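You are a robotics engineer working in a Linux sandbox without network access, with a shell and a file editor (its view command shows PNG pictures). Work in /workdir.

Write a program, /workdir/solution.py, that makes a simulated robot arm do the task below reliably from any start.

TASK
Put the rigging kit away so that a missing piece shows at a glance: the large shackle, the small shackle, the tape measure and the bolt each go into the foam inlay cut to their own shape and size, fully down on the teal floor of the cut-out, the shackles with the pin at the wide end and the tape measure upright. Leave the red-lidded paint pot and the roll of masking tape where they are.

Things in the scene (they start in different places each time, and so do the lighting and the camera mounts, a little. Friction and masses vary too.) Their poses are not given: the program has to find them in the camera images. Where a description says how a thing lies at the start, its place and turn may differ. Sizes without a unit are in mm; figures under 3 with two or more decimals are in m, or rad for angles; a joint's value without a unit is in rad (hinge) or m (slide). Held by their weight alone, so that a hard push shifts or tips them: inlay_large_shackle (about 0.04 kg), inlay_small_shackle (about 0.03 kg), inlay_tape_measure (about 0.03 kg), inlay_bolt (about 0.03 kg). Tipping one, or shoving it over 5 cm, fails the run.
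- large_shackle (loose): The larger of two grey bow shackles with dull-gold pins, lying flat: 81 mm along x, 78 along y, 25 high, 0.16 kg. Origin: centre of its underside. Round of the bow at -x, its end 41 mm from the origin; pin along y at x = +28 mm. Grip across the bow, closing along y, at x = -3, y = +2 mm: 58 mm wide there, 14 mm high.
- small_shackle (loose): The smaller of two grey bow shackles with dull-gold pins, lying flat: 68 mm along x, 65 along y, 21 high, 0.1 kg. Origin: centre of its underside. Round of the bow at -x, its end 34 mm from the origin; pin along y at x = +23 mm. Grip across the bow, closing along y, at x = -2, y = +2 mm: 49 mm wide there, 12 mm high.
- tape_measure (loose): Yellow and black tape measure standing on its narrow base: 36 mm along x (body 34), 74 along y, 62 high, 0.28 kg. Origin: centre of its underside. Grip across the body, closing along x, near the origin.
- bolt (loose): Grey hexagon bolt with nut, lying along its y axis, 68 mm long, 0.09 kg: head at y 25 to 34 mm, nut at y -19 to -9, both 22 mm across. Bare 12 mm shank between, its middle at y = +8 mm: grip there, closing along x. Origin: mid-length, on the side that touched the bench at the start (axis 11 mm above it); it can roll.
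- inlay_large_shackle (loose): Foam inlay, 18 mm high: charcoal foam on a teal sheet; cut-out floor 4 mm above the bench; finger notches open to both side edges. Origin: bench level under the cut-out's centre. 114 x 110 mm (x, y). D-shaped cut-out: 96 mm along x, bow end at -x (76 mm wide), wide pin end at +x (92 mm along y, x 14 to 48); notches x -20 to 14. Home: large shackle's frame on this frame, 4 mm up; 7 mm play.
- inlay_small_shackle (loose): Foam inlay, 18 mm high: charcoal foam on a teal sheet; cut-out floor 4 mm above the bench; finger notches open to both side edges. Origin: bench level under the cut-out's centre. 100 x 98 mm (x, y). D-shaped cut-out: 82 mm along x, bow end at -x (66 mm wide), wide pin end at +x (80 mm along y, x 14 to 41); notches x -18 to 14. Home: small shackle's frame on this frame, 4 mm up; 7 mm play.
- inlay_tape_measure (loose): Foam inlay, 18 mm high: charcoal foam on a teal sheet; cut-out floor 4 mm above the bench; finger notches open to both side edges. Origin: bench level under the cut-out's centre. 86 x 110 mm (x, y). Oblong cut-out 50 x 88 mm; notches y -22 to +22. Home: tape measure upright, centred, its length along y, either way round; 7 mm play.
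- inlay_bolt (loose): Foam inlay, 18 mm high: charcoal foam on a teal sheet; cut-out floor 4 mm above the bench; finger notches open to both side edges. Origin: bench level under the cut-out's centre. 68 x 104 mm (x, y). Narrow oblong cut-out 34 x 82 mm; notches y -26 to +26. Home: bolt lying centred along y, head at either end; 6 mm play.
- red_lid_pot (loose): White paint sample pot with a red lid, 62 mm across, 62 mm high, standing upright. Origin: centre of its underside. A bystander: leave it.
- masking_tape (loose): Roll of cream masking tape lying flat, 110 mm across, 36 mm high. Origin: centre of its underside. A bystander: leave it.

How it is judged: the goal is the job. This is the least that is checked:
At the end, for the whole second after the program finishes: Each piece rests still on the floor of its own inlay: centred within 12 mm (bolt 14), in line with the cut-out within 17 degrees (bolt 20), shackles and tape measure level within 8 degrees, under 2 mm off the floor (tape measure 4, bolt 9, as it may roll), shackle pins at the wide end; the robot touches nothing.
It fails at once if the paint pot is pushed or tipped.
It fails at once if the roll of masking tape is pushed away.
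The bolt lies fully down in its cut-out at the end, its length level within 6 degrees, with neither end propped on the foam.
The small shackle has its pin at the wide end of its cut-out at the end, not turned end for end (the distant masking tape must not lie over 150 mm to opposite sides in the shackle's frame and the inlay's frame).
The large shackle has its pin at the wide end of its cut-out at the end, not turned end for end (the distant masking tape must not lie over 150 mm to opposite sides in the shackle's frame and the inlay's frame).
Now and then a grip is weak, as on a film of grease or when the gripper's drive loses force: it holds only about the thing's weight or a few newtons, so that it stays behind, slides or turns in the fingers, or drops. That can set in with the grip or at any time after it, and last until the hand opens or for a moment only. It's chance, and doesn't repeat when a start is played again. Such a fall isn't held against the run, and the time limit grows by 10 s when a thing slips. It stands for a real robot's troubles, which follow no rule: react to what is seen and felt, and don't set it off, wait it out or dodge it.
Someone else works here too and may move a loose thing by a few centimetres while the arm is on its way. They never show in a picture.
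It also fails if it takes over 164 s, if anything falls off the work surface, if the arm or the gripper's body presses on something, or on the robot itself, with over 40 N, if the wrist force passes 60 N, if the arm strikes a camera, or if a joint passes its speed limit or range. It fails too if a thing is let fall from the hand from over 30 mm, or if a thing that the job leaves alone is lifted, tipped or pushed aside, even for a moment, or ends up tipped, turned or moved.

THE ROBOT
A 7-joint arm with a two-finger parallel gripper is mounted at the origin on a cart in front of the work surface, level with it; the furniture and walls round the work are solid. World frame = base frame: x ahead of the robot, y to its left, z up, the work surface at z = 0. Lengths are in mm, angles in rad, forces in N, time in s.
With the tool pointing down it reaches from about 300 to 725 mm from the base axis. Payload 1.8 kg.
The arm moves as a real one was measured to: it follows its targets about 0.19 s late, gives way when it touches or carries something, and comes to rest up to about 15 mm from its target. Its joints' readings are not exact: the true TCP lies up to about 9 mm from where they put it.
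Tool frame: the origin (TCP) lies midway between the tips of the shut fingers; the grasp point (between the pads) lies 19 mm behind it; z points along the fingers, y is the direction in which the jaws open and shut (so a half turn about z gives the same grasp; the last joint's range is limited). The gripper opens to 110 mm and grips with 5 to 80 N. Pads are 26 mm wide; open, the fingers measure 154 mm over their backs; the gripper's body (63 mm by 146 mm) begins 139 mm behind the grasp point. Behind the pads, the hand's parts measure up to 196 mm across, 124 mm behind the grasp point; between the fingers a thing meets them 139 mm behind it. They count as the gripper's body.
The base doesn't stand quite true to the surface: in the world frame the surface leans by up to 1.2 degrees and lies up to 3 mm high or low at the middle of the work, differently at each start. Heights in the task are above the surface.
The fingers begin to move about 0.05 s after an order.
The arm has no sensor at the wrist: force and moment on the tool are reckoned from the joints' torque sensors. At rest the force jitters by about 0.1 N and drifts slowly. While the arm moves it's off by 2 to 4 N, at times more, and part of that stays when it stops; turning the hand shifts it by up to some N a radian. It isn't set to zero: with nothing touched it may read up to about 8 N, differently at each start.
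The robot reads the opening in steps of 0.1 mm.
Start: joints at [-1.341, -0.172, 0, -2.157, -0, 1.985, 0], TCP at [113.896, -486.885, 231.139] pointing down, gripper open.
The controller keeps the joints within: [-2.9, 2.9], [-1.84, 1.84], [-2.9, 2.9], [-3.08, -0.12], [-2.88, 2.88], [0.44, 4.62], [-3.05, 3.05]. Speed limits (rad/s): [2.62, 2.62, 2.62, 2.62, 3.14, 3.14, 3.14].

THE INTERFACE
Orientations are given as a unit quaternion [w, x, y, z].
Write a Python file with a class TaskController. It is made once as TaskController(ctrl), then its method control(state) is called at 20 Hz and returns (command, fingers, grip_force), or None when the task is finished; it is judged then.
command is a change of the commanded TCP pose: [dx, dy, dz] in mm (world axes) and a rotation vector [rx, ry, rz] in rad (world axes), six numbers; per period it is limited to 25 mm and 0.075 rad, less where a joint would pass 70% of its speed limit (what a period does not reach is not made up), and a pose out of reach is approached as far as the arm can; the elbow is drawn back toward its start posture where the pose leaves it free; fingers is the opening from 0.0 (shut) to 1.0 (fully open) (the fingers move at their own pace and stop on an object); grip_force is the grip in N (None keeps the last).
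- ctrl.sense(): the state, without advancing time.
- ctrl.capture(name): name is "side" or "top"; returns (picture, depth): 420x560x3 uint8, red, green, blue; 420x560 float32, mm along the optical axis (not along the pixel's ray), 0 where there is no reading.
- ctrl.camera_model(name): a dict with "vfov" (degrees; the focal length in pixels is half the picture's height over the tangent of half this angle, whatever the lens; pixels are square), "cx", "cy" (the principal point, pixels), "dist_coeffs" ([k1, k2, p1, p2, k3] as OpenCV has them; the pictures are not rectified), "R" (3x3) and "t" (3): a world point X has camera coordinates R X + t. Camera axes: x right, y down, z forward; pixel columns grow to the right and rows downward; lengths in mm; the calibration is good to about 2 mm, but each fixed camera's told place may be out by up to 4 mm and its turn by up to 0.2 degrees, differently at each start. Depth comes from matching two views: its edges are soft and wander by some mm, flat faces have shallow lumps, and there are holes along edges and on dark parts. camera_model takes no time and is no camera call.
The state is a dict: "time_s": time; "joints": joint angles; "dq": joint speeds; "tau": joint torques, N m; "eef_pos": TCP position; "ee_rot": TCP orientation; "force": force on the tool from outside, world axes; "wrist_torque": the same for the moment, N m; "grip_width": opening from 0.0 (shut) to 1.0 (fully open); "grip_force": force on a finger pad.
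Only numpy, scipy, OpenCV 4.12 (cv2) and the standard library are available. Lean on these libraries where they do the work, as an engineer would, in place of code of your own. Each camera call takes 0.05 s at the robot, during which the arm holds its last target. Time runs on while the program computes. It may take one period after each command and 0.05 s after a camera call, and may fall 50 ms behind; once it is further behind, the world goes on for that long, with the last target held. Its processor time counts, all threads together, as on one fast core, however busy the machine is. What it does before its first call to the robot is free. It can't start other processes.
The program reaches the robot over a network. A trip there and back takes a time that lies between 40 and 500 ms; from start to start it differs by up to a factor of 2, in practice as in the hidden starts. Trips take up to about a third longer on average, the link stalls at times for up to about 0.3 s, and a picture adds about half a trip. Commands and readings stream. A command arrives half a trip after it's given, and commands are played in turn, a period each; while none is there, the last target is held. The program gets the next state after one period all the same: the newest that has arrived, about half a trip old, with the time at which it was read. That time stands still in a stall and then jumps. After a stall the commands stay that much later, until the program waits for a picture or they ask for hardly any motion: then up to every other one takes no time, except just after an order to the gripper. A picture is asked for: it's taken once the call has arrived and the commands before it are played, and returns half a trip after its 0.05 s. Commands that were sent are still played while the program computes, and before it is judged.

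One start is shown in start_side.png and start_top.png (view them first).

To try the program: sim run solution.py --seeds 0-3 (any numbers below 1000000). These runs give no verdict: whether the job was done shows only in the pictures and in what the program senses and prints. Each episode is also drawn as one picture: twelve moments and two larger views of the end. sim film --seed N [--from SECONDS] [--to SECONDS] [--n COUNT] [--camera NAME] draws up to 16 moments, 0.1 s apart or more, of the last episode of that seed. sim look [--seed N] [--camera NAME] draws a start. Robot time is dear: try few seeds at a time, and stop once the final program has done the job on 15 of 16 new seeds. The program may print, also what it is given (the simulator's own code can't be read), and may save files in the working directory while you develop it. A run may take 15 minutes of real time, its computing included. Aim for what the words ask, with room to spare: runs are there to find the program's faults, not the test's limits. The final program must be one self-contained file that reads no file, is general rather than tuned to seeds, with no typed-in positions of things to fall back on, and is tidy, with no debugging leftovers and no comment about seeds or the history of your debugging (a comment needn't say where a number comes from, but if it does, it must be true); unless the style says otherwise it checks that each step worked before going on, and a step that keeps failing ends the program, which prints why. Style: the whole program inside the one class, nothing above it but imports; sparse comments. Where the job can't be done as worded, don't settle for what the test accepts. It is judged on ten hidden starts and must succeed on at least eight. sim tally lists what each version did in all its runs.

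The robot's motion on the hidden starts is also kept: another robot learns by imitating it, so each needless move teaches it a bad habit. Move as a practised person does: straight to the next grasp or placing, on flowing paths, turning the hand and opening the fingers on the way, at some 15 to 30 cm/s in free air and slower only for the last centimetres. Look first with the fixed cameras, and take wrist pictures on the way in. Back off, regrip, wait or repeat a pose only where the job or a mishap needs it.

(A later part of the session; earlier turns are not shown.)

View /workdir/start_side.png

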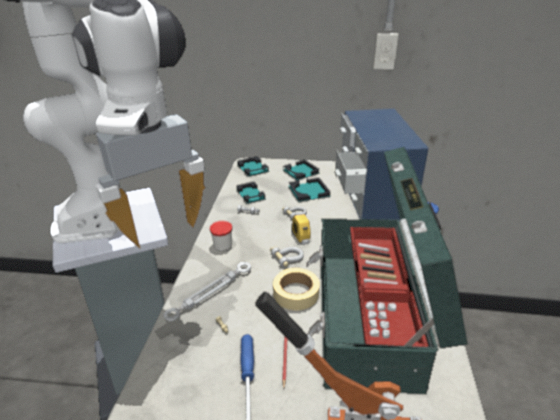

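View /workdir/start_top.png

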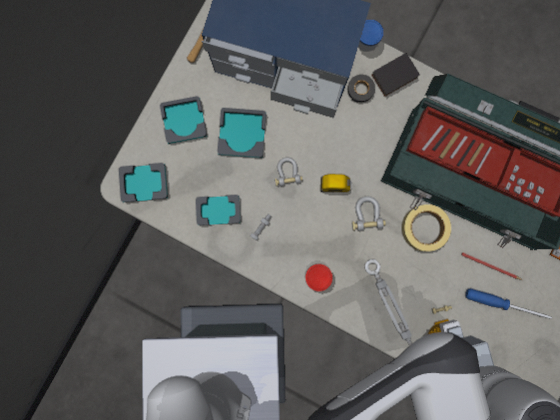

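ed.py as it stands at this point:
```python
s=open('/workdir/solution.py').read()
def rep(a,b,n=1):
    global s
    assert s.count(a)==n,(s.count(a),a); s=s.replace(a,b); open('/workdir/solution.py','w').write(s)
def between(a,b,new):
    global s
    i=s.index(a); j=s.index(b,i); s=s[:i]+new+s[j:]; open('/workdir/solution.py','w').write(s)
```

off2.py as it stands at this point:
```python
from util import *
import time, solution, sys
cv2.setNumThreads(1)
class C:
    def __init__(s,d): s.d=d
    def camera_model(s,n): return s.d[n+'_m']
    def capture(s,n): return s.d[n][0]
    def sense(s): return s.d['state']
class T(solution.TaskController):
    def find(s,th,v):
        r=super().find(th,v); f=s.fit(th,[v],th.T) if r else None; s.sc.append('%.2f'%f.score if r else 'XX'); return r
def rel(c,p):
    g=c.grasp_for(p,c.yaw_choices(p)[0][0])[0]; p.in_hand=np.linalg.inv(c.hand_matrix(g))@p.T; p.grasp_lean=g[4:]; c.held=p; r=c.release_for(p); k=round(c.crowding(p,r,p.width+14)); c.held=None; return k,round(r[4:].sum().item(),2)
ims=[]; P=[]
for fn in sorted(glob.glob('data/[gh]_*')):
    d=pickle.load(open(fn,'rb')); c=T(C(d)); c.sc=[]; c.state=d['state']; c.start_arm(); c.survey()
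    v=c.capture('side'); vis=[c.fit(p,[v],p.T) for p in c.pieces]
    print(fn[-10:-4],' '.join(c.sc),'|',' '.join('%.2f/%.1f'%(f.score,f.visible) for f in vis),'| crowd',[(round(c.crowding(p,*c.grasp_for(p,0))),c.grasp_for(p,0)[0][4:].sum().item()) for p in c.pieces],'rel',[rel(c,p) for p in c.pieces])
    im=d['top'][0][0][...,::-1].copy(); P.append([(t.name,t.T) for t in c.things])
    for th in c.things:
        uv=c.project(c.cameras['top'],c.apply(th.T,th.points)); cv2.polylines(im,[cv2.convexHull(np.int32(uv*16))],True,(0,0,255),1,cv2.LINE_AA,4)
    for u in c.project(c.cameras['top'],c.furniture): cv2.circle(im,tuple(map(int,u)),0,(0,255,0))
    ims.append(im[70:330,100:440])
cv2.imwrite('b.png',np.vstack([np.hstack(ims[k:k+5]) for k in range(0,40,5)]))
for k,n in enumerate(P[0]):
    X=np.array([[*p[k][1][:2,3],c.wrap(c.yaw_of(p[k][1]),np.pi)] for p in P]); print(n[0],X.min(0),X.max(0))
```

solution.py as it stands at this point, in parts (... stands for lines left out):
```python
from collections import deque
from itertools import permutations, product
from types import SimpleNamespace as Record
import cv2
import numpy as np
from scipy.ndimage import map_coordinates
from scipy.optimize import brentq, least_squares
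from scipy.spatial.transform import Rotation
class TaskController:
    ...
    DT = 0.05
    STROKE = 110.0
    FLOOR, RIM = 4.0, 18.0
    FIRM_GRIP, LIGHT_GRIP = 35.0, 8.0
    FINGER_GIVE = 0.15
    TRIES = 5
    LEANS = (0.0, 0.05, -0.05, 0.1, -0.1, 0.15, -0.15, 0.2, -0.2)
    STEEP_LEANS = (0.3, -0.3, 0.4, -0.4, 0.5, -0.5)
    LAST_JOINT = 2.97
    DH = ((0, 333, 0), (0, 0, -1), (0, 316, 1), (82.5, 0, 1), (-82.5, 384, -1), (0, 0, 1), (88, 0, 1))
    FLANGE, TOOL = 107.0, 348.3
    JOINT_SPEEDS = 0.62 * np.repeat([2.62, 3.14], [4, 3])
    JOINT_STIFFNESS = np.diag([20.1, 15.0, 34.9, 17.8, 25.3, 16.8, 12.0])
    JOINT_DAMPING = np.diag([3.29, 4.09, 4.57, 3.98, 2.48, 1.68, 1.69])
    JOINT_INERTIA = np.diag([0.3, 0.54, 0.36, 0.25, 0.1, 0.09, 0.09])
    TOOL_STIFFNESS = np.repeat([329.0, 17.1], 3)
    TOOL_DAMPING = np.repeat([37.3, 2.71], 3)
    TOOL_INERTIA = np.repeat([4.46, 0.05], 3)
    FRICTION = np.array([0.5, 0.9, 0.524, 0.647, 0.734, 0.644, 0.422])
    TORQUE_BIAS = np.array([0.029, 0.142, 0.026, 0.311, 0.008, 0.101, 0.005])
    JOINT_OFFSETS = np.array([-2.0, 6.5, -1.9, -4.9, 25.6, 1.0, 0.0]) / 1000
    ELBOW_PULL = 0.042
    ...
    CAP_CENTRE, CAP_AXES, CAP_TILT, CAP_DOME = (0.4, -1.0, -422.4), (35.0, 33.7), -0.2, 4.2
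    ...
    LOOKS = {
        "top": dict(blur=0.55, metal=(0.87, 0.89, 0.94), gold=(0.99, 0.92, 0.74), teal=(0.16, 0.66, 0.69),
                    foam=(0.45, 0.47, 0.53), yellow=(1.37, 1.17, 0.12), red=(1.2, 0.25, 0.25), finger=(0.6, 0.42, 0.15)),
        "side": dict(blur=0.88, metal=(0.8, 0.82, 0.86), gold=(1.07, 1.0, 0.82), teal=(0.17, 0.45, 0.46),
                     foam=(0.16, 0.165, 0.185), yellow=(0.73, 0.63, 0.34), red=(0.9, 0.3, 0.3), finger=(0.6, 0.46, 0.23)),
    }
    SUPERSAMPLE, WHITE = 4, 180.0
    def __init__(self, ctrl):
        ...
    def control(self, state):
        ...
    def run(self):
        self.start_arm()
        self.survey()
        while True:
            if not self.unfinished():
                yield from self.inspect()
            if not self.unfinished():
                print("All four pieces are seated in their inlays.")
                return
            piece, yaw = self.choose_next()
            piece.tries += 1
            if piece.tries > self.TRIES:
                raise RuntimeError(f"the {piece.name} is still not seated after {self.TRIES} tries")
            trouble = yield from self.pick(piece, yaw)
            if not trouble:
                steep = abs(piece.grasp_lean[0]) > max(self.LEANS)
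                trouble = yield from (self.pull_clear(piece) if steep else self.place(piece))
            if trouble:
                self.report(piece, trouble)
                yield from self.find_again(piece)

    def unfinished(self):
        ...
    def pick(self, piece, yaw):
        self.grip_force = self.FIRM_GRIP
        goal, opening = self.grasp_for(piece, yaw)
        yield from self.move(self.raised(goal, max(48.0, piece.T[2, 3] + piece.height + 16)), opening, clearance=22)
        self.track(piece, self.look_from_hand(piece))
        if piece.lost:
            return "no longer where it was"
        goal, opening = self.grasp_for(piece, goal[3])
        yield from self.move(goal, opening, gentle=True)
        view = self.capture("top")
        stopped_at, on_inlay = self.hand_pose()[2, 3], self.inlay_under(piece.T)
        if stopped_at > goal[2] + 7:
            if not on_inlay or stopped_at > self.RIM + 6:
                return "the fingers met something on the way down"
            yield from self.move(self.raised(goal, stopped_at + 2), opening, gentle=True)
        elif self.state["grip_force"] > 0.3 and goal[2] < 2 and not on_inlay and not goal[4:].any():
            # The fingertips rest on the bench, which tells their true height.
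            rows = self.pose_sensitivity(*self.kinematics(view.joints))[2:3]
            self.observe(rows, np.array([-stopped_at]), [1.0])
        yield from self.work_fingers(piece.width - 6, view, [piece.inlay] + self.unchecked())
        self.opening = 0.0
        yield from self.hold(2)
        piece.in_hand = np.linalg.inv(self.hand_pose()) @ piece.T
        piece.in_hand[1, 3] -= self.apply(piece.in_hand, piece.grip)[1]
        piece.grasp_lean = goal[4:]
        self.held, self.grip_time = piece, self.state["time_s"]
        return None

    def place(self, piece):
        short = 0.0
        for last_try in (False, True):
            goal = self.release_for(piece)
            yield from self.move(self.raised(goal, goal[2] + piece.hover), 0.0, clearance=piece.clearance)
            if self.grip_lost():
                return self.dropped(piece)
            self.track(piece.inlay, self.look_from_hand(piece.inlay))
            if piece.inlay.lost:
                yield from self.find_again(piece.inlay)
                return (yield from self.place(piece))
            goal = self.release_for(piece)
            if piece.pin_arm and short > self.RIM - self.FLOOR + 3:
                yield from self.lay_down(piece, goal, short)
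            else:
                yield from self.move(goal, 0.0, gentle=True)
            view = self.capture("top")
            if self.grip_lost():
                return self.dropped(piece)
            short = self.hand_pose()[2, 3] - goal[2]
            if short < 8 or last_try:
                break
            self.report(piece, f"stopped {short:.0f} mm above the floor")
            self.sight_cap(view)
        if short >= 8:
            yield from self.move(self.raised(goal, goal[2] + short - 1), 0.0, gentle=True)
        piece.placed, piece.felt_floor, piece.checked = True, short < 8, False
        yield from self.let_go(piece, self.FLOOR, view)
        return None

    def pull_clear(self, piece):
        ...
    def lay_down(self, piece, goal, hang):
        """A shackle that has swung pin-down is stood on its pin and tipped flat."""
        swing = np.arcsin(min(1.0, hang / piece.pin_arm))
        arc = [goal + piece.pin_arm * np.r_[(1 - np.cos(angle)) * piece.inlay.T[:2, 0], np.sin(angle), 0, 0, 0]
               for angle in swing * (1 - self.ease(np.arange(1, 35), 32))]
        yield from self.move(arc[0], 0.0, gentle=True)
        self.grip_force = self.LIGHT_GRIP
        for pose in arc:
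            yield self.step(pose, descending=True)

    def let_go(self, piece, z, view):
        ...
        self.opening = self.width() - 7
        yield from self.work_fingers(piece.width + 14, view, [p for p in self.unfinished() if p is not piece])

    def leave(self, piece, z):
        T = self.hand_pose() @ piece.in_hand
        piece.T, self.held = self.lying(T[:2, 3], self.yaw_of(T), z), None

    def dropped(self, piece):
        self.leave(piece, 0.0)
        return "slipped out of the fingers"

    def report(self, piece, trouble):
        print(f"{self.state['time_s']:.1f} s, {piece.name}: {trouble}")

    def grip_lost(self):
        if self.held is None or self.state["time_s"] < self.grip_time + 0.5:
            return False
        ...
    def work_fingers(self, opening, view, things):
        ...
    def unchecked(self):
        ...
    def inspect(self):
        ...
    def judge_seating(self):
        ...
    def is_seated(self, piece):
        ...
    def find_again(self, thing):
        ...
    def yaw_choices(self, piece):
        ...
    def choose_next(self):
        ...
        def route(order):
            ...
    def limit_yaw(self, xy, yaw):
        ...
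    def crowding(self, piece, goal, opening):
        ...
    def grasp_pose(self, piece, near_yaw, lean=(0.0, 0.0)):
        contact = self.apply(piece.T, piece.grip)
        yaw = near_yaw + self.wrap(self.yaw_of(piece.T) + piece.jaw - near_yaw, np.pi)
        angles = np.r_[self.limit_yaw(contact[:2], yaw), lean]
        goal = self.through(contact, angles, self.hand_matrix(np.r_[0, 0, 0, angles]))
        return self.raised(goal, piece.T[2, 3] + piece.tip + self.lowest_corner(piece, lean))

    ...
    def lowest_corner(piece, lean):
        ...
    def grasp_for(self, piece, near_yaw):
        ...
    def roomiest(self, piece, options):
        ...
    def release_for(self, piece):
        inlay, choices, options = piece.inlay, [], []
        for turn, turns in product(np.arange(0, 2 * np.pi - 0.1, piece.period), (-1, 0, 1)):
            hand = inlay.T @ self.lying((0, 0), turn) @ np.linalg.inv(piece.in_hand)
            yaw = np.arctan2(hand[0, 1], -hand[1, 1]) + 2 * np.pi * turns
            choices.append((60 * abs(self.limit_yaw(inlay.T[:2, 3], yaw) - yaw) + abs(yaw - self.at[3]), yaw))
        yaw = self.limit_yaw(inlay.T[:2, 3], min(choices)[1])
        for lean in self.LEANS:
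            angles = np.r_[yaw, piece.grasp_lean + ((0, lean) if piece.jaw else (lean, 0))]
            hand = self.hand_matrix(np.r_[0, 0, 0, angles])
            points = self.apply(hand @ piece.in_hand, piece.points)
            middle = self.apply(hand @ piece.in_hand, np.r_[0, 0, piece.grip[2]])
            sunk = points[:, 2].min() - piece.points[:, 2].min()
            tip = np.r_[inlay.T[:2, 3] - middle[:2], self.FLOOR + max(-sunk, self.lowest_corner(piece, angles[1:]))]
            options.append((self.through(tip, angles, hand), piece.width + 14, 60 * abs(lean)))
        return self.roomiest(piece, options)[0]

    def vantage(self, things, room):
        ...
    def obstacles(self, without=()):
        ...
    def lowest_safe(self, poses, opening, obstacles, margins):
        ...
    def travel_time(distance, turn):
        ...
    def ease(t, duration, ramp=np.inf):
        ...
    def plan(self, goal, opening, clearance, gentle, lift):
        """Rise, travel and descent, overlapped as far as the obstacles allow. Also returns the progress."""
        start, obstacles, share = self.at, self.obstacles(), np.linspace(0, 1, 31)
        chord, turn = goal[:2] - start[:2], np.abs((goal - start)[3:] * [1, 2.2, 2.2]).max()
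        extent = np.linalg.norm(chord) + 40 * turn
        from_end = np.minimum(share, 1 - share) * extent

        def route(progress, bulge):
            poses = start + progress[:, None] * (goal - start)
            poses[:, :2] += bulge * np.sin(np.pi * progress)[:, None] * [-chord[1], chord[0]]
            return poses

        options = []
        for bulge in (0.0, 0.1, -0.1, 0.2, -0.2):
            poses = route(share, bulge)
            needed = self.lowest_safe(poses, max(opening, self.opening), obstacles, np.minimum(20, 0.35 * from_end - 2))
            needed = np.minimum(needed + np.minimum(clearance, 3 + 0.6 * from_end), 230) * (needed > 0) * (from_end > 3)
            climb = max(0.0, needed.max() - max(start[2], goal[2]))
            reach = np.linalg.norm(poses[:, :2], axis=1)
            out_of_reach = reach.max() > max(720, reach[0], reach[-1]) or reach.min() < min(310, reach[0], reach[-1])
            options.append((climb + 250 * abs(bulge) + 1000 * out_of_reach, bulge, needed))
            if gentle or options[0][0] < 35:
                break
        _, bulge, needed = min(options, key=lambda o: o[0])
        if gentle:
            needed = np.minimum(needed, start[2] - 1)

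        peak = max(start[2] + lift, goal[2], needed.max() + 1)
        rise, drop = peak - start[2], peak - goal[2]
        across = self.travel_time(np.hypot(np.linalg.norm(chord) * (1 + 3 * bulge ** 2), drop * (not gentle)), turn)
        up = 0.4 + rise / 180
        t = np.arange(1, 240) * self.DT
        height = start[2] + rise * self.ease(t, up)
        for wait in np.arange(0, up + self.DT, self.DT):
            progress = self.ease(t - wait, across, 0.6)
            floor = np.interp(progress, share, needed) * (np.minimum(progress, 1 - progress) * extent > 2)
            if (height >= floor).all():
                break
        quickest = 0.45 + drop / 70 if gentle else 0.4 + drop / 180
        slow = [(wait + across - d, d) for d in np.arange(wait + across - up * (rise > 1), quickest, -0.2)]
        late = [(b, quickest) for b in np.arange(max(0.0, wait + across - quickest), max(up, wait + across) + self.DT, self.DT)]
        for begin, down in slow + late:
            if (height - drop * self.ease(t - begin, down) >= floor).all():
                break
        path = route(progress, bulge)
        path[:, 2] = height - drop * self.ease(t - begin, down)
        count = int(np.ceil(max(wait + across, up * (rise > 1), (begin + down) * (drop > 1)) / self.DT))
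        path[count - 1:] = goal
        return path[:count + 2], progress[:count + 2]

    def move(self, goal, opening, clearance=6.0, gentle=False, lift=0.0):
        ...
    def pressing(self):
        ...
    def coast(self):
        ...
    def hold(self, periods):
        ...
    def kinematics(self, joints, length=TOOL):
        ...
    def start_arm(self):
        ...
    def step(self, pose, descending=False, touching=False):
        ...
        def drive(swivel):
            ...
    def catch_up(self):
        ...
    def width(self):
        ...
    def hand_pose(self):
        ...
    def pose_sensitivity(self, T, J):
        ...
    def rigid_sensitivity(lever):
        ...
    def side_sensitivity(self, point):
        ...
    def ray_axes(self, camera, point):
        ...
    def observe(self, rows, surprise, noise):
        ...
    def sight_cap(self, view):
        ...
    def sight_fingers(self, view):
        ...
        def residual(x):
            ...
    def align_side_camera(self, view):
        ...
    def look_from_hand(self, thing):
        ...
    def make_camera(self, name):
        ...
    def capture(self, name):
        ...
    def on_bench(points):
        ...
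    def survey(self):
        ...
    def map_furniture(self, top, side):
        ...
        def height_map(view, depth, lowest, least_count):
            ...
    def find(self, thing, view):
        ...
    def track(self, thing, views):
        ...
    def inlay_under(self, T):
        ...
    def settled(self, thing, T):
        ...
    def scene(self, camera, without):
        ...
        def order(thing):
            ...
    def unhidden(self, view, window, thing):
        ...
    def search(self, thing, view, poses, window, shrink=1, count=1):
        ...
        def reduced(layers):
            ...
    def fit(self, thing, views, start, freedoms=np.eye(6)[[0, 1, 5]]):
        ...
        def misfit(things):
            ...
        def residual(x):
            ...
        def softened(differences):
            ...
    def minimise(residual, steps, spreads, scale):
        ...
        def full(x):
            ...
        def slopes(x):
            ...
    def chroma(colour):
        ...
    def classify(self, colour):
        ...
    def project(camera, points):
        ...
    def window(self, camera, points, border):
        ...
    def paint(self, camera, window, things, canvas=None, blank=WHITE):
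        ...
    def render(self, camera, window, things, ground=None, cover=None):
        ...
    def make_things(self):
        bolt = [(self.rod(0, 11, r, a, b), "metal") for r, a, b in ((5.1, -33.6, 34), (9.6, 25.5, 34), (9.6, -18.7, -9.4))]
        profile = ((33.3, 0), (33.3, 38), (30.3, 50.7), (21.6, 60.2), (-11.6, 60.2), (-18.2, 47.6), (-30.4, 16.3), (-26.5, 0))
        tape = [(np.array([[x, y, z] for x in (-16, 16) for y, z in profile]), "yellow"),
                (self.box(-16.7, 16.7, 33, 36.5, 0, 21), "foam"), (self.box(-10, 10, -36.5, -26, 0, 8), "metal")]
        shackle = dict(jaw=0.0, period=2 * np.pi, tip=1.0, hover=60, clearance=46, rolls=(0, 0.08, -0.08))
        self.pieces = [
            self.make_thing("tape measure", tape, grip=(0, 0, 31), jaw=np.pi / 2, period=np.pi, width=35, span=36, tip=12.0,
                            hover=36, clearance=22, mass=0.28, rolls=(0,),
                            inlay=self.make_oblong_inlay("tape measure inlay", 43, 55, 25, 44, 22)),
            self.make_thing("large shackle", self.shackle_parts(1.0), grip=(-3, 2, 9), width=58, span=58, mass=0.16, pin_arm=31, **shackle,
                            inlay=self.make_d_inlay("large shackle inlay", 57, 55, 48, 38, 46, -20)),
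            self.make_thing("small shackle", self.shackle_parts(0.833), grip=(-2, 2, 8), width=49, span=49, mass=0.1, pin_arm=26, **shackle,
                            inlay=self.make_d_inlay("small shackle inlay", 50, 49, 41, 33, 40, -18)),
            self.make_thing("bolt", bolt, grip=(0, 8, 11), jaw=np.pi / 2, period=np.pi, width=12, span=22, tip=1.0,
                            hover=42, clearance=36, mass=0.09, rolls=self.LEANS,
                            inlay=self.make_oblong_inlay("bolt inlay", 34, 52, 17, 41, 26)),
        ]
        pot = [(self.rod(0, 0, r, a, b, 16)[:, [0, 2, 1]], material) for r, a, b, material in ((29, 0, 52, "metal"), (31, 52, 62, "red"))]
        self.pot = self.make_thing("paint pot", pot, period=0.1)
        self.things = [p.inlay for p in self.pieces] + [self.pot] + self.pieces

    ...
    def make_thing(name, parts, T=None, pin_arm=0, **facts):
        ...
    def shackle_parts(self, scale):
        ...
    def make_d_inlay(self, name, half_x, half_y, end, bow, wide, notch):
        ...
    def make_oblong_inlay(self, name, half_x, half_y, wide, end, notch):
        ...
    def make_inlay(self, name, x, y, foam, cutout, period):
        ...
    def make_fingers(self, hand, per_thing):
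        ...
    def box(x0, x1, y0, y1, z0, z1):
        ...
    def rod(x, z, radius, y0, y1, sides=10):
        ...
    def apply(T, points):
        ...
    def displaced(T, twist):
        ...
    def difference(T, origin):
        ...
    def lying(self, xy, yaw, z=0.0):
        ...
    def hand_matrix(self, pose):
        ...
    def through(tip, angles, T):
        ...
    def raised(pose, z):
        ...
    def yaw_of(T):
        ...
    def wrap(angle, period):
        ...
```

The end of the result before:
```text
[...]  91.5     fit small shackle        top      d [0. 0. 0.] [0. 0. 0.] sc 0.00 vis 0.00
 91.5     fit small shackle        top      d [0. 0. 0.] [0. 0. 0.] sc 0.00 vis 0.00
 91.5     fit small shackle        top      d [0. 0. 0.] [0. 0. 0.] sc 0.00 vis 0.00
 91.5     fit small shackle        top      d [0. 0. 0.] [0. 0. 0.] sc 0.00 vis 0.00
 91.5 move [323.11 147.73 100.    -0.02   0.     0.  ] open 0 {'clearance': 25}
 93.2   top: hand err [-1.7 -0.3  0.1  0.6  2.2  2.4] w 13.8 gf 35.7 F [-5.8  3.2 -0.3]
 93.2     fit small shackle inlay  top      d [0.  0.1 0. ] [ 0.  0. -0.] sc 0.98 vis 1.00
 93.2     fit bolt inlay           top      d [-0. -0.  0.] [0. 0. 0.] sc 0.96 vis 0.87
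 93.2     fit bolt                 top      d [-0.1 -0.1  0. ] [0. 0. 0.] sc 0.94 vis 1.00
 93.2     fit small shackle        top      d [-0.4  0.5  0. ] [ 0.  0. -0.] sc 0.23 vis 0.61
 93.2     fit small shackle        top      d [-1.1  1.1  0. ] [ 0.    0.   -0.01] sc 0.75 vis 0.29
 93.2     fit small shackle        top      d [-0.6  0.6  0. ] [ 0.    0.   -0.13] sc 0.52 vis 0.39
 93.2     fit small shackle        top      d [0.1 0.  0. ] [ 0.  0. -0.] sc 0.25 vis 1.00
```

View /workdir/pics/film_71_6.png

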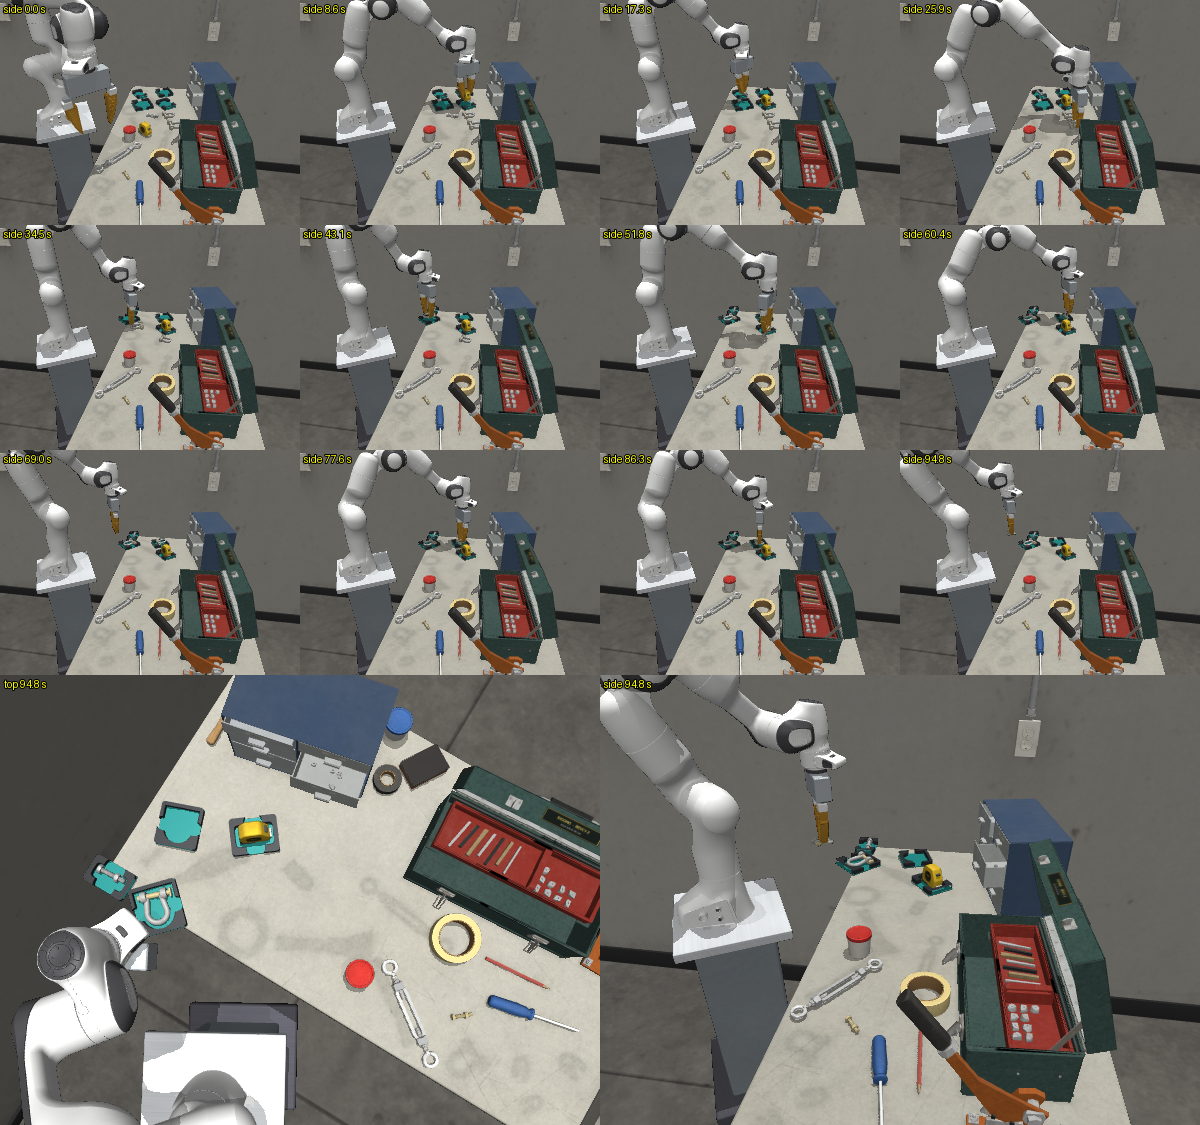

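```bash
cd /workdir && grep -v loosen data/r_788804.txt | awk '$1>23 && $1<46' | grep -E "move|hand err|SEAT|large"; sim film --seed 6 --from 31.5 --to 35.3 --n 16 --camera side; python - <<'E'
import pickle,numpy as np
L=pickle.load(open('/workdir/data/r_788804.pkl','rb'))['log']
for l in L[::2]:
    s=l['st']
    if 30<s['time_s']<35.5: print('%.2f gf %.1f w %.1f'%(s['time_s'],s['grip_force'],s['grip_width']*110),l['hand'][:3,3].round(),s['force'].round(1))
E
```

```bash
cd /workdir && ls -t pics | head -1
```

```text
 23.2   side: hand err [-0.7  1.9 -0.8  1.4  2.   1.3] w 80.0 gf 0.0 F [-1.  -2.7  1.4]
 23.2     fit large shackle        side     d [-1.1 -0.3  0. ] [ 0.  0. -0.] sc 0.92 vis 0.60
 23.2 move [ 560.83 -305.31    1.     -3.36    0.      0.  ] open 80 {'gentle': True}
 25.0   top: hand err [ 0.6 -0.4 -0.8 -0.3 -2.2  0. ] w 80.1 gf 0.6 F [-1.1 -2.9  2.5]
 25.1     fit large shackle inlay  top      d [-0.1 -0.6  0. ] [0.   0.   0.01] sc 0.99 vis 0.73
 25.2 SEAT bolt True off [7. 1.] 2.9 deg
 25.3 move [ 560.83 -305.31   70.     -3.36    0.      0.  ] open 0 {}
 28.4 move [459.72 -28.74  64.4   -0.04   0.     0.  ] open 0 {'clearance': 46}
 32.2   side: hand err [ 0.5 -1.   1.2 -3.4 -2.2  1.3] w 56.5 gf 35.2 F [-6.8  2.1 -1. ]
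 32.2     fit large shackle inlay  side     d [-4.9 33.5  0. ] [ 0.   0.  -0.1] sc 0.39 vis 0.97
 32.2     fit large shackle inlay  side     d [2.2 7.6 0. ] [ 0.    0.   -0.02] sc 0.93 vis 0.76
 32.2 move [425.53  64.02   4.4   -0.06   0.     0.  ] open 0 {'gentle': True}
 34.3   top: hand err [-2.8  0.1  0.6  3.4  9.1 -0.4] w 0.4 gf 0.0 F [-3.2  2.6  0.8]
 34.3 move [496.24 134.73 100.    -0.06   0.     0.  ] open 0 {'clearance': 25}
 35.9   top: hand err [ 1.8 -0.4 -2.  -2.5  2.2  0.6] w 0.4 gf 0.0 F [-6.1  2.   0. ]
 35.9     fit large shackle inlay  top      d [3.7 7.1 0. ] [ 0.    0.   -0.09] sc 0.43 vis 0.77
 35.9     fit large shackle inlay  top      d [-0.2  7.5  0. ] [0.   0.   0.12] sc 0.93 vis 0.76
 35.9     fit large shackle        top      d [-0.2  2.5  0. ] [ 0.    0.   -0.14] sc 0.96 vis 1.00
 35.9 SEAT tape measure True off [1.4 0.6] 0.3 deg
 35.9 SEAT large shackle False off [ -12.9 -114.5] -23.0 deg
 35.9 move [443.26  27.52  48.    -0.14   0.     0.  ] open 80 {'clearance': 22}
 38.1   side: hand err [-0.6 -0.7 -1.3  0.2  1.3  0.4] w 80.0 gf 0.0 F [-4.4  2.8  0.2]
 38.1     fit large shackle        side     d [-0.2 -1.3  0. ] [ 0.    0.   -0.02] sc 0.88 vis 0.81
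 38.1 move [443.26  27.52   1.    -0.14   0.     0.  ] open 80 {'gentle': True}
 39.8   top: hand err [ 0.8  0.4  1.2  0.3 -2.9  0.7] w 80.4 gf 2.3 F [-8.5 -0.3  5.7]
 40.0     fit large shackle inlay  top      d [0. 0. 0.] [0. 0. 0.] sc 0.00 vis 0.00
 40.2 move [425.86 140.4   65.49   0.26   0.     0.  ] open 0 {'clearance': 46}
 42.0   side: hand err [ 0.7  0.4 -2.  -0.5  4.4 -0.1] w 57.9 gf 35.1 F [-6.6  1.4 -1.8]
 42.0     fit large shackle inlay  side     d [0.2 1.  0. ] [0.   0.   0.06] sc 0.92 vis 0.98
 42.0 move [425.86 140.4    5.49   0.26   0.     0.  ] open 0 {'gentle': True}
 44.1   top: hand err [ 1.7  0.3  0.9  2.6 -3.2 -0.8] w 57.9 gf 35.6 F [-6.4  0.8  0.7]
 44.3 move [ 554.03 -187.     48.      2.31    0.      0.  ] open 71 {'clearance': 22}
picture: /workdir/pics/part_5_6.png
30.06 gf 35.2 w 51.1 [ 522. -202.   69.] [ 0.7 -0.1 -2. ]
30.16 gf 35.2 w 51.2 [ 519. -192.   69.] [ 0.6  1.3 -0.5]
30.25 gf 35.2 w 51.1 [ 515. -182.   69.] [ 0.1  0.4 -1.2]
30.38 gf 35.2 w 51.1 [ 511. -169.   69.] [-1.   0.1 -0.3]
30.46 gf 35.2 w 51.1 [ 507. -159.   69.] [1.5 4.4 0.1]
30.55 gf 35.2 w 51.1 [ 503. -149.   68.] [-0.6  2.3 -0.6]
30.68 gf 35.2 w 51.1 [ 498. -135.   67.] [-0.8  2.3 -0.9]
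30.77 gf 35.2 w 51.1 [ 494. -124.   67.] [-1.6  2.8 -2.3]
30.84 gf 35.2 w 51.1 [ 491. -117.   66.] [-2.   3.3 -1.8]
30.94 gf 35.2 w 51.1 [ 488. -106.   66.] [-2.5  3.3 -1. ]
31.07 gf 35.2 w 51.1 [482. -92.  66.] [-4.6  2.8 -1.7]
31.17 gf 35.2 w 51.1 [479. -82.  65.] [-3.7  3.3 -1.1]
31.27 gf 35.2 w 51.1 [475. -73.  65.] [-4.3  1.9 -0.8]
31.36 gf 35.2 w 51.1 [472. -65.  65.] [-3.8  3.2 -1.5]
31.48 gf 35.2 w 51.2 [468. -54.  65.] [-5.8  2.   0.1]
31.57 gf 35.2 w 51.1 [466. -45.  65.] [-5.1  2.6 -1.6]
31.68 gf 35.2 w 51.2 [460. -30.  66.] [-5.5  2.3 -2.6]
32.39 gf 35.2 w 51.2 [460. -30.  66.] [-6.9  2.  -0.9]
32.48 gf 35.2 w 51.2 [460. -30.  66.] [-6.7  2.  -0.9]
32.61 gf 35.2 w 51.2 [460. -30.  66.] [-6.8  2.  -0.8]
32.69 gf 35.2 w 51.2 [460. -30.  66.] [-6.9  1.8 -0.8]
32.81 gf 35.2 w 51.2 [460. -28.  65.] [-5.1  1.5  0.2]
32.91 gf 35.3 w 51.2 [458. -21.  65.] [-5.5  0.2  2.9]
32.98 gf 35.3 w 51.2 [457. -15.  65.] [-4.5  0.5  1.7]
33.11 gf 35.4 w 51.2 [453.   2.  64.] [-4.6 -0.5  7.7]
33.20 gf 35.6 w 51.4 [450.  17.  63.] [-6.2 -0.2  8.7]
33.27 gf 36.0 w 51.4 [448.  30.  60.] [-5.9  0.2  8.1]
33.36 gf 35.7 w 51.8 [443.  45.  52.] [-5.3  1.8  5.8]
33.50 gf 0.0 w 33.9 [436.  60.  34.] [-4.4  3.4  2.3]
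33.60 gf 0.0 w 4.1 [431.  64.  21.] [-5.8  2.1  0.5]
33.70 gf 0.2 w 0.5 [430.  65.  13.] [-5.8  3.5  3.1]
34.33 gf 0.0 w 0.4 [422.  64.   5.] [-3.4  2.8  0.8]
34.43 gf 0.0 w 0.4 [422.  64.   5.] [-3.1  3.4  0.7]
34.52 gf 0.0 w 0.4 [422.  64.   6.] [-3.1  3.1  0.7]
34.62 gf 0.0 w 0.4 [422.  64.   6.] [-3.4  3.2  0.7]
34.72 gf 0.0 w 0.4 [422.  64.   6.] [-3.7  3.4  0.4]
34.83 gf 0.0 w 0.4 [422.  64.   8.] [-6.6  2.9 -2.2]
34.92 gf 0.0 w 0.4 [424.  65.  15.] [-7.2  2.2 -3.4]
35.02 gf 0.0 w 0.4 [433.  72.  30.] [-7.5  0.9 -1.1]
35.12 gf 0.0 w 0.4 [445.  82.  49.] [-8.   2.1 -0.7]
35.23 gf 0.0 w 0.4 [459.  96.  68.] [-5.2  2.2  0.6]
35.33 gf 0.0 w 0.4 [473. 109.  83.] [-6.4  3.4  1.3]
35.41 gf 0.0 w 0.4 [498. 134.  98.] [-5.   3.4  0.4]
```

```text
part_5_6.png
```

View /workdir/pics/part_5_6.png

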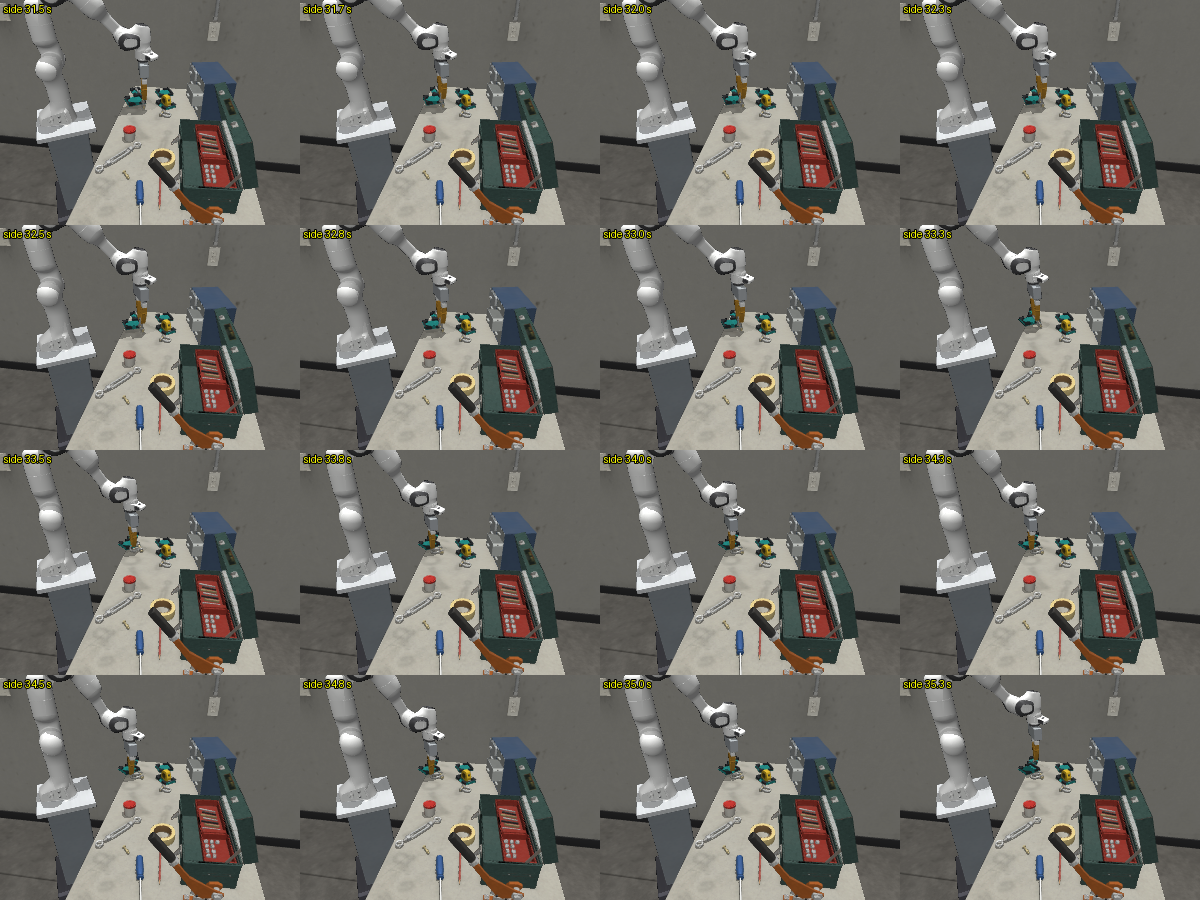

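```bash
cd /workdir && cat > e6.py <<'E'
from ed import *
rep("tip=1.0, hover=60, clearance=46,","tip=1.0, hover=76, clearance=60,")
rep("quickest = 0.45 + drop / 70 if gentle","quickest = 0.6 + drop / 100 if gentle")
rep('''        swing = np.arcsin(min(1.0, hang / piece.pin_arm))
        arc = [goal + piece.pin_arm * np.r_[(1 - np.cos(angle)) * piece.inlay.T[:2, 0], np.sin(angle), 0, 0, 0]
''','''        arm = max(piece.pin_arm, hang - 4)
        swing = np.arcsin(min(1.0, hang / arm))
        arc = [goal + np.r_[(piece.pin_arm - arm * np.cos(angle)) * piece.inlay.T[:2, 0], arm * np.sin(angle), 0, 0, 0]
''')
rep('''        self.track(piece, self.look_from_hand(piece))
        if piece.lost:''','''        on_inlay = self.inlay_under(piece.T)
        if not on_inlay:
            self.track(piece, self.look_from_hand(piece))
        if piece.lost:''')
rep("        stopped_at, on_inlay = self.hand_pose()[2, 3], self.inlay_under(piece.T)\n","        stopped_at = self.hand_pose()[2, 3]\n")
rep('''        yield from self.hold(2)
        piece.in_hand =''','''        yield from self.hold(16 if on_inlay else 2)
        if on_inlay and abs(self.width() - piece.width) > 11:
            yield from self.work_fingers(opening, None, [])
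            return "not gripped squarely"
        piece.in_hand =''')
rep("        piece.grasp_lean = goal[4:]\n","        piece.gripped_at = self.at\n")
rep("abs(piece.grasp_lean[0])","abs(piece.gripped_at[4])")
rep("piece.grasp_lean + ","piece.gripped_at[4:] + ")
rep("return self.dropped(piece)","return (yield from self.recover(piece))",3)
between("    def dropped(","    def report(",'''    def recover(self, piece):
        """The fingers have closed too far: the piece is gone, or they hold a thin part of it."""
        yield from self.hold(4)
        if self.width() < 7:
            self.leave(piece, 0.0)
            return "slipped out of the fingers"
        self.held, spot = None, piece.gripped_at
        yield from self.move(self.raised(spot, 100.0), 0.0, clearance=85)
        yield from self.move(spot, 0.0, gentle=True)
        yield from self.hold(4)
        yield from self.let_go(piece, 0.0, None)
        return "not gripped squarely"

''')
rep('''        angles = np.r_[self.limit_yaw(contact[:2], yaw), lean]
''','''        inlay = self.inlay_under(piece.T)
        if inlay:
            # Keep the fingers as near to the notches as the piece allows.
            along = np.array([np.cos(yaw), np.sin(yaw), 0])
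            contact += along * np.clip(along @ (self.apply(inlay.T, np.array([-3, 0, 0])) - contact), -piece.span / 7, piece.span / 7)
        angles = np.r_[self.limit_yaw(contact[:2], yaw), lean]
''')
E
python e6.py; sed -i 's/p.grasp_lean=g\[4:\]/p.gripped_at=g/' off2.py; sed -n 78,265p solution.py
```

```text

    def run(self):
        self.start_arm()
        self.survey()
        while True:
            if not self.unfinished():
                yield from self.inspect()
            if not self.unfinished():
                print("All four pieces are seated in their inlays.")
                return
            piece, yaw = self.choose_next()
            piece.tries += 1
            if piece.tries > self.TRIES:
                raise RuntimeError(f"the {piece.name} is still not seated after {self.TRIES} tries")
            trouble = yield from self.pick(piece, yaw)
            if not trouble:
                steep = abs(piece.gripped_at[4]) > max(self.LEANS)
                trouble = yield from (self.pull_clear(piece) if steep else self.place(piece))
            if trouble:
                self.report(piece, trouble)
                yield from self.find_again(piece)

    def unfinished(self):
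        return [p for p in self.pieces if not p.placed]

    def pick(self, piece, yaw):
        self.grip_force = self.FIRM_GRIP
        goal, opening = self.grasp_for(piece, yaw)
        yield from self.move(self.raised(goal, max(48.0, piece.T[2, 3] + piece.height + 16)), opening, clearance=22)
        on_inlay = self.inlay_under(piece.T)
        if not on_inlay:
            self.track(piece, self.look_from_hand(piece))
        if piece.lost:
            return "no longer where it was"
        goal, opening = self.grasp_for(piece, goal[3])
        yield from self.move(goal, opening, gentle=True)
        view = self.capture("top")
        stopped_at = self.hand_pose()[2, 3]
        if stopped_at > goal[2] + 7:
            if not on_inlay or stopped_at > self.RIM + 6:
                return "the fingers met something on the way down"
            yield from self.move(self.raised(goal, stopped_at + 2), opening, gentle=True)
        elif self.state["grip_force"] > 0.3 and goal[2] < 2 and not on_inlay and not goal[4:].any():
            # The fingertips rest on the bench, which tells their true height.
            rows = self.pose_sensitivity(*self.kinematics(view.joints))[2:3]
            self.observe(rows, np.array([-stopped_at]), [1.0])
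        yield from self.work_fingers(piece.width - 6, view, [piece.inlay] + self.unchecked())
        self.opening = 0.0
        yield from self.hold(16 if on_inlay else 2)
        if on_inlay and abs(self.width() - piece.width) > 11:
            yield from self.work_fingers(opening, None, [])
            return "not gripped squarely"
        piece.in_hand = np.linalg.inv(self.hand_pose()) @ piece.T
        piece.in_hand[1, 3] -= self.apply(piece.in_hand, piece.grip)[1]
        piece.gripped_at = self.at
        self.held, self.grip_time = piece, self.state["time_s"]
        return None

    def place(self, piece):
        short = 0.0
        for last_try in (False, True):
            goal = self.release_for(piece)
            yield from self.move(self.raised(goal, goal[2] + piece.hover), 0.0, clearance=piece.clearance)
            if self.grip_lost():
                return (yield from self.recover(piece))
            self.track(piece.inlay, self.look_from_hand(piece.inlay))
            if piece.inlay.lost:
                yield from self.find_again(piece.inlay)
                return (yield from self.place(piece))
            goal = self.release_for(piece)
            if piece.pin_arm and short > self.RIM - self.FLOOR + 3:
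                yield from self.lay_down(piece, goal, short)
            else:
                yield from self.move(goal, 0.0, gentle=True)
            view = self.capture("top")
            if self.grip_lost():
                return (yield from self.recover(piece))
            short = self.hand_pose()[2, 3] - goal[2]
            if short < 8 or last_try:
                break
            self.report(piece, f"stopped {short:.0f} mm above the floor")
            self.sight_cap(view)
        if short >= 8:
            yield from self.move(self.raised(goal, goal[2] + short - 1), 0.0, gentle=True)
        piece.placed, piece.felt_floor, piece.checked = True, short < 8, False
        yield from self.let_go(piece, self.FLOOR, view)
        return None

    def pull_clear(self, piece):
        """A piece that could only be gripped at a steep lean is set down in the open, to be gripped upright."""
        start, obstacles, options = piece.T, self.obstacles(), []
        self.held = None
        for step, angle in product(range(30, 130, 20), np.arange(12) * np.pi / 6):
            shift = step * np.array([np.cos(angle), np.sin(angle), 0, 0, 0, 0])
            piece.T = self.displaced(start, shift)
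            gap = np.linalg.norm(obstacles[:, :2] - piece.T[:2, 3], axis=1).min() - piece.radius
            if np.linalg.norm(piece.T[:2, 3]) < np.linalg.norm(start[:2, 3]):
                options.append((step + 10 * max(0.0, 15 - gap) + 3 * self.crowding(piece, self.at + shift, piece.width + 14)
                                + 3 * self.crowding(piece, self.grasp_pose(piece, self.at[3]), piece.span + 40), self.at + shift))
        self.held, piece.T = piece, start
        goal = min(options, key=lambda o: o[0])[1]
        yield from self.move(goal, 0.0, clearance=10, lift=12)
        if self.grip_lost():
            return (yield from self.recover(piece))
        yield from self.let_go(piece, 0.0, self.capture("top"))
        return None

    def lay_down(self, piece, goal, hang):
        """A shackle that has swung pin-down is stood on its pin and tipped flat."""
        arm = max(piece.pin_arm, hang - 4)
        swing = np.arcsin(min(1.0, hang / arm))
        arc = [goal + np.r_[(piece.pin_arm - arm * np.cos(angle)) * piece.inlay.T[:2, 0], arm * np.sin(angle), 0, 0, 0]
               for angle in swing * (1 - self.ease(np.arange(1, 35), 32))]
        yield from self.move(arc[0], 0.0, gentle=True)
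        self.grip_force = self.LIGHT_GRIP
        for pose in arc:
            yield self.step(pose, descending=True)

    def let_go(self, piece, z, view):
        self.leave(piece, z)
        self.opening = self.width() - 7
        yield from self.work_fingers(piece.width + 14, view, [p for p in self.unfinished() if p is not piece])

    def leave(self, piece, z):
        T = self.hand_pose() @ piece.in_hand
        piece.T, self.held = self.lying(T[:2, 3], self.yaw_of(T), z), None

    def recover(self, piece):
        """The fingers have closed too far: the piece is gone, or they hold a thin part of it."""
        yield from self.hold(4)
        if self.width() < 7:
            self.leave(piece, 0.0)
            return "slipped out of the fingers"
        self.held, spot = None, piece.gripped_at
        yield from self.move(self.raised(spot, 100.0), 0.0, clearance=85)
        yield from self.move(spot, 0.0, gentle=True)
        yield from self.hold(4)
        yield from self.let_go(piece, 0.0, None)
        return "not gripped squarely"

    def report(self, piece, trouble):
        print(f"{self.state['time_s']:.1f} s, {piece.name}: {trouble}")

    def grip_lost(self):
        if self.held is None or self.state["time_s"] < self.grip_time + 0.5:
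            return False
        return self.width() < self.held.width - 8

    def work_fingers(self, opening, view, things):
        """Ramps the fingers, and meanwhile works through a picture, one thing per period."""
        jobs = deque(things if view else [])
        for k, width in enumerate(np.linspace(self.opening, opening, 6)[1:]):
            self.opening = width
            yield self.step(self.at, touching=True)
            if view and k == 0:
                self.sight_cap(view)
            elif jobs:
                self.track(jobs.popleft(), [view])
        for thing in jobs:
            self.track(thing, [view])
        self.judge_seating()

    def unchecked(self):
        return [t for p in self.pieces if p.placed and not p.checked for t in (p.inlay, p)]

    def inspect(self):
        yield from self.move(self.vantage(self.unchecked(), 10), self.opening, clearance=15)
        view = self.capture("top")
        for piece in self.pieces:
            self.track(piece.inlay, [view])
            self.track(piece, [view])
        self.judge_seating()
        for piece in self.pieces:
            if piece.inlay.lost:
                yield from self.find_again(piece.inlay)
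            if piece.lost or (piece.placed and not piece.checked):
                yield from self.find_again(piece)

    def judge_seating(self):
        for piece in self.pieces:
            if piece.placed and (piece.seen or piece.lost) and not piece.inlay.lost:
                piece.checked = piece.placed = self.is_seated(piece)
                if not piece.placed:
                    self.report(piece, "not seated")
            piece.seen = False

    def is_seated(self, piece):
        relative = np.linalg.inv(piece.inlay.T) @ piece.T
```

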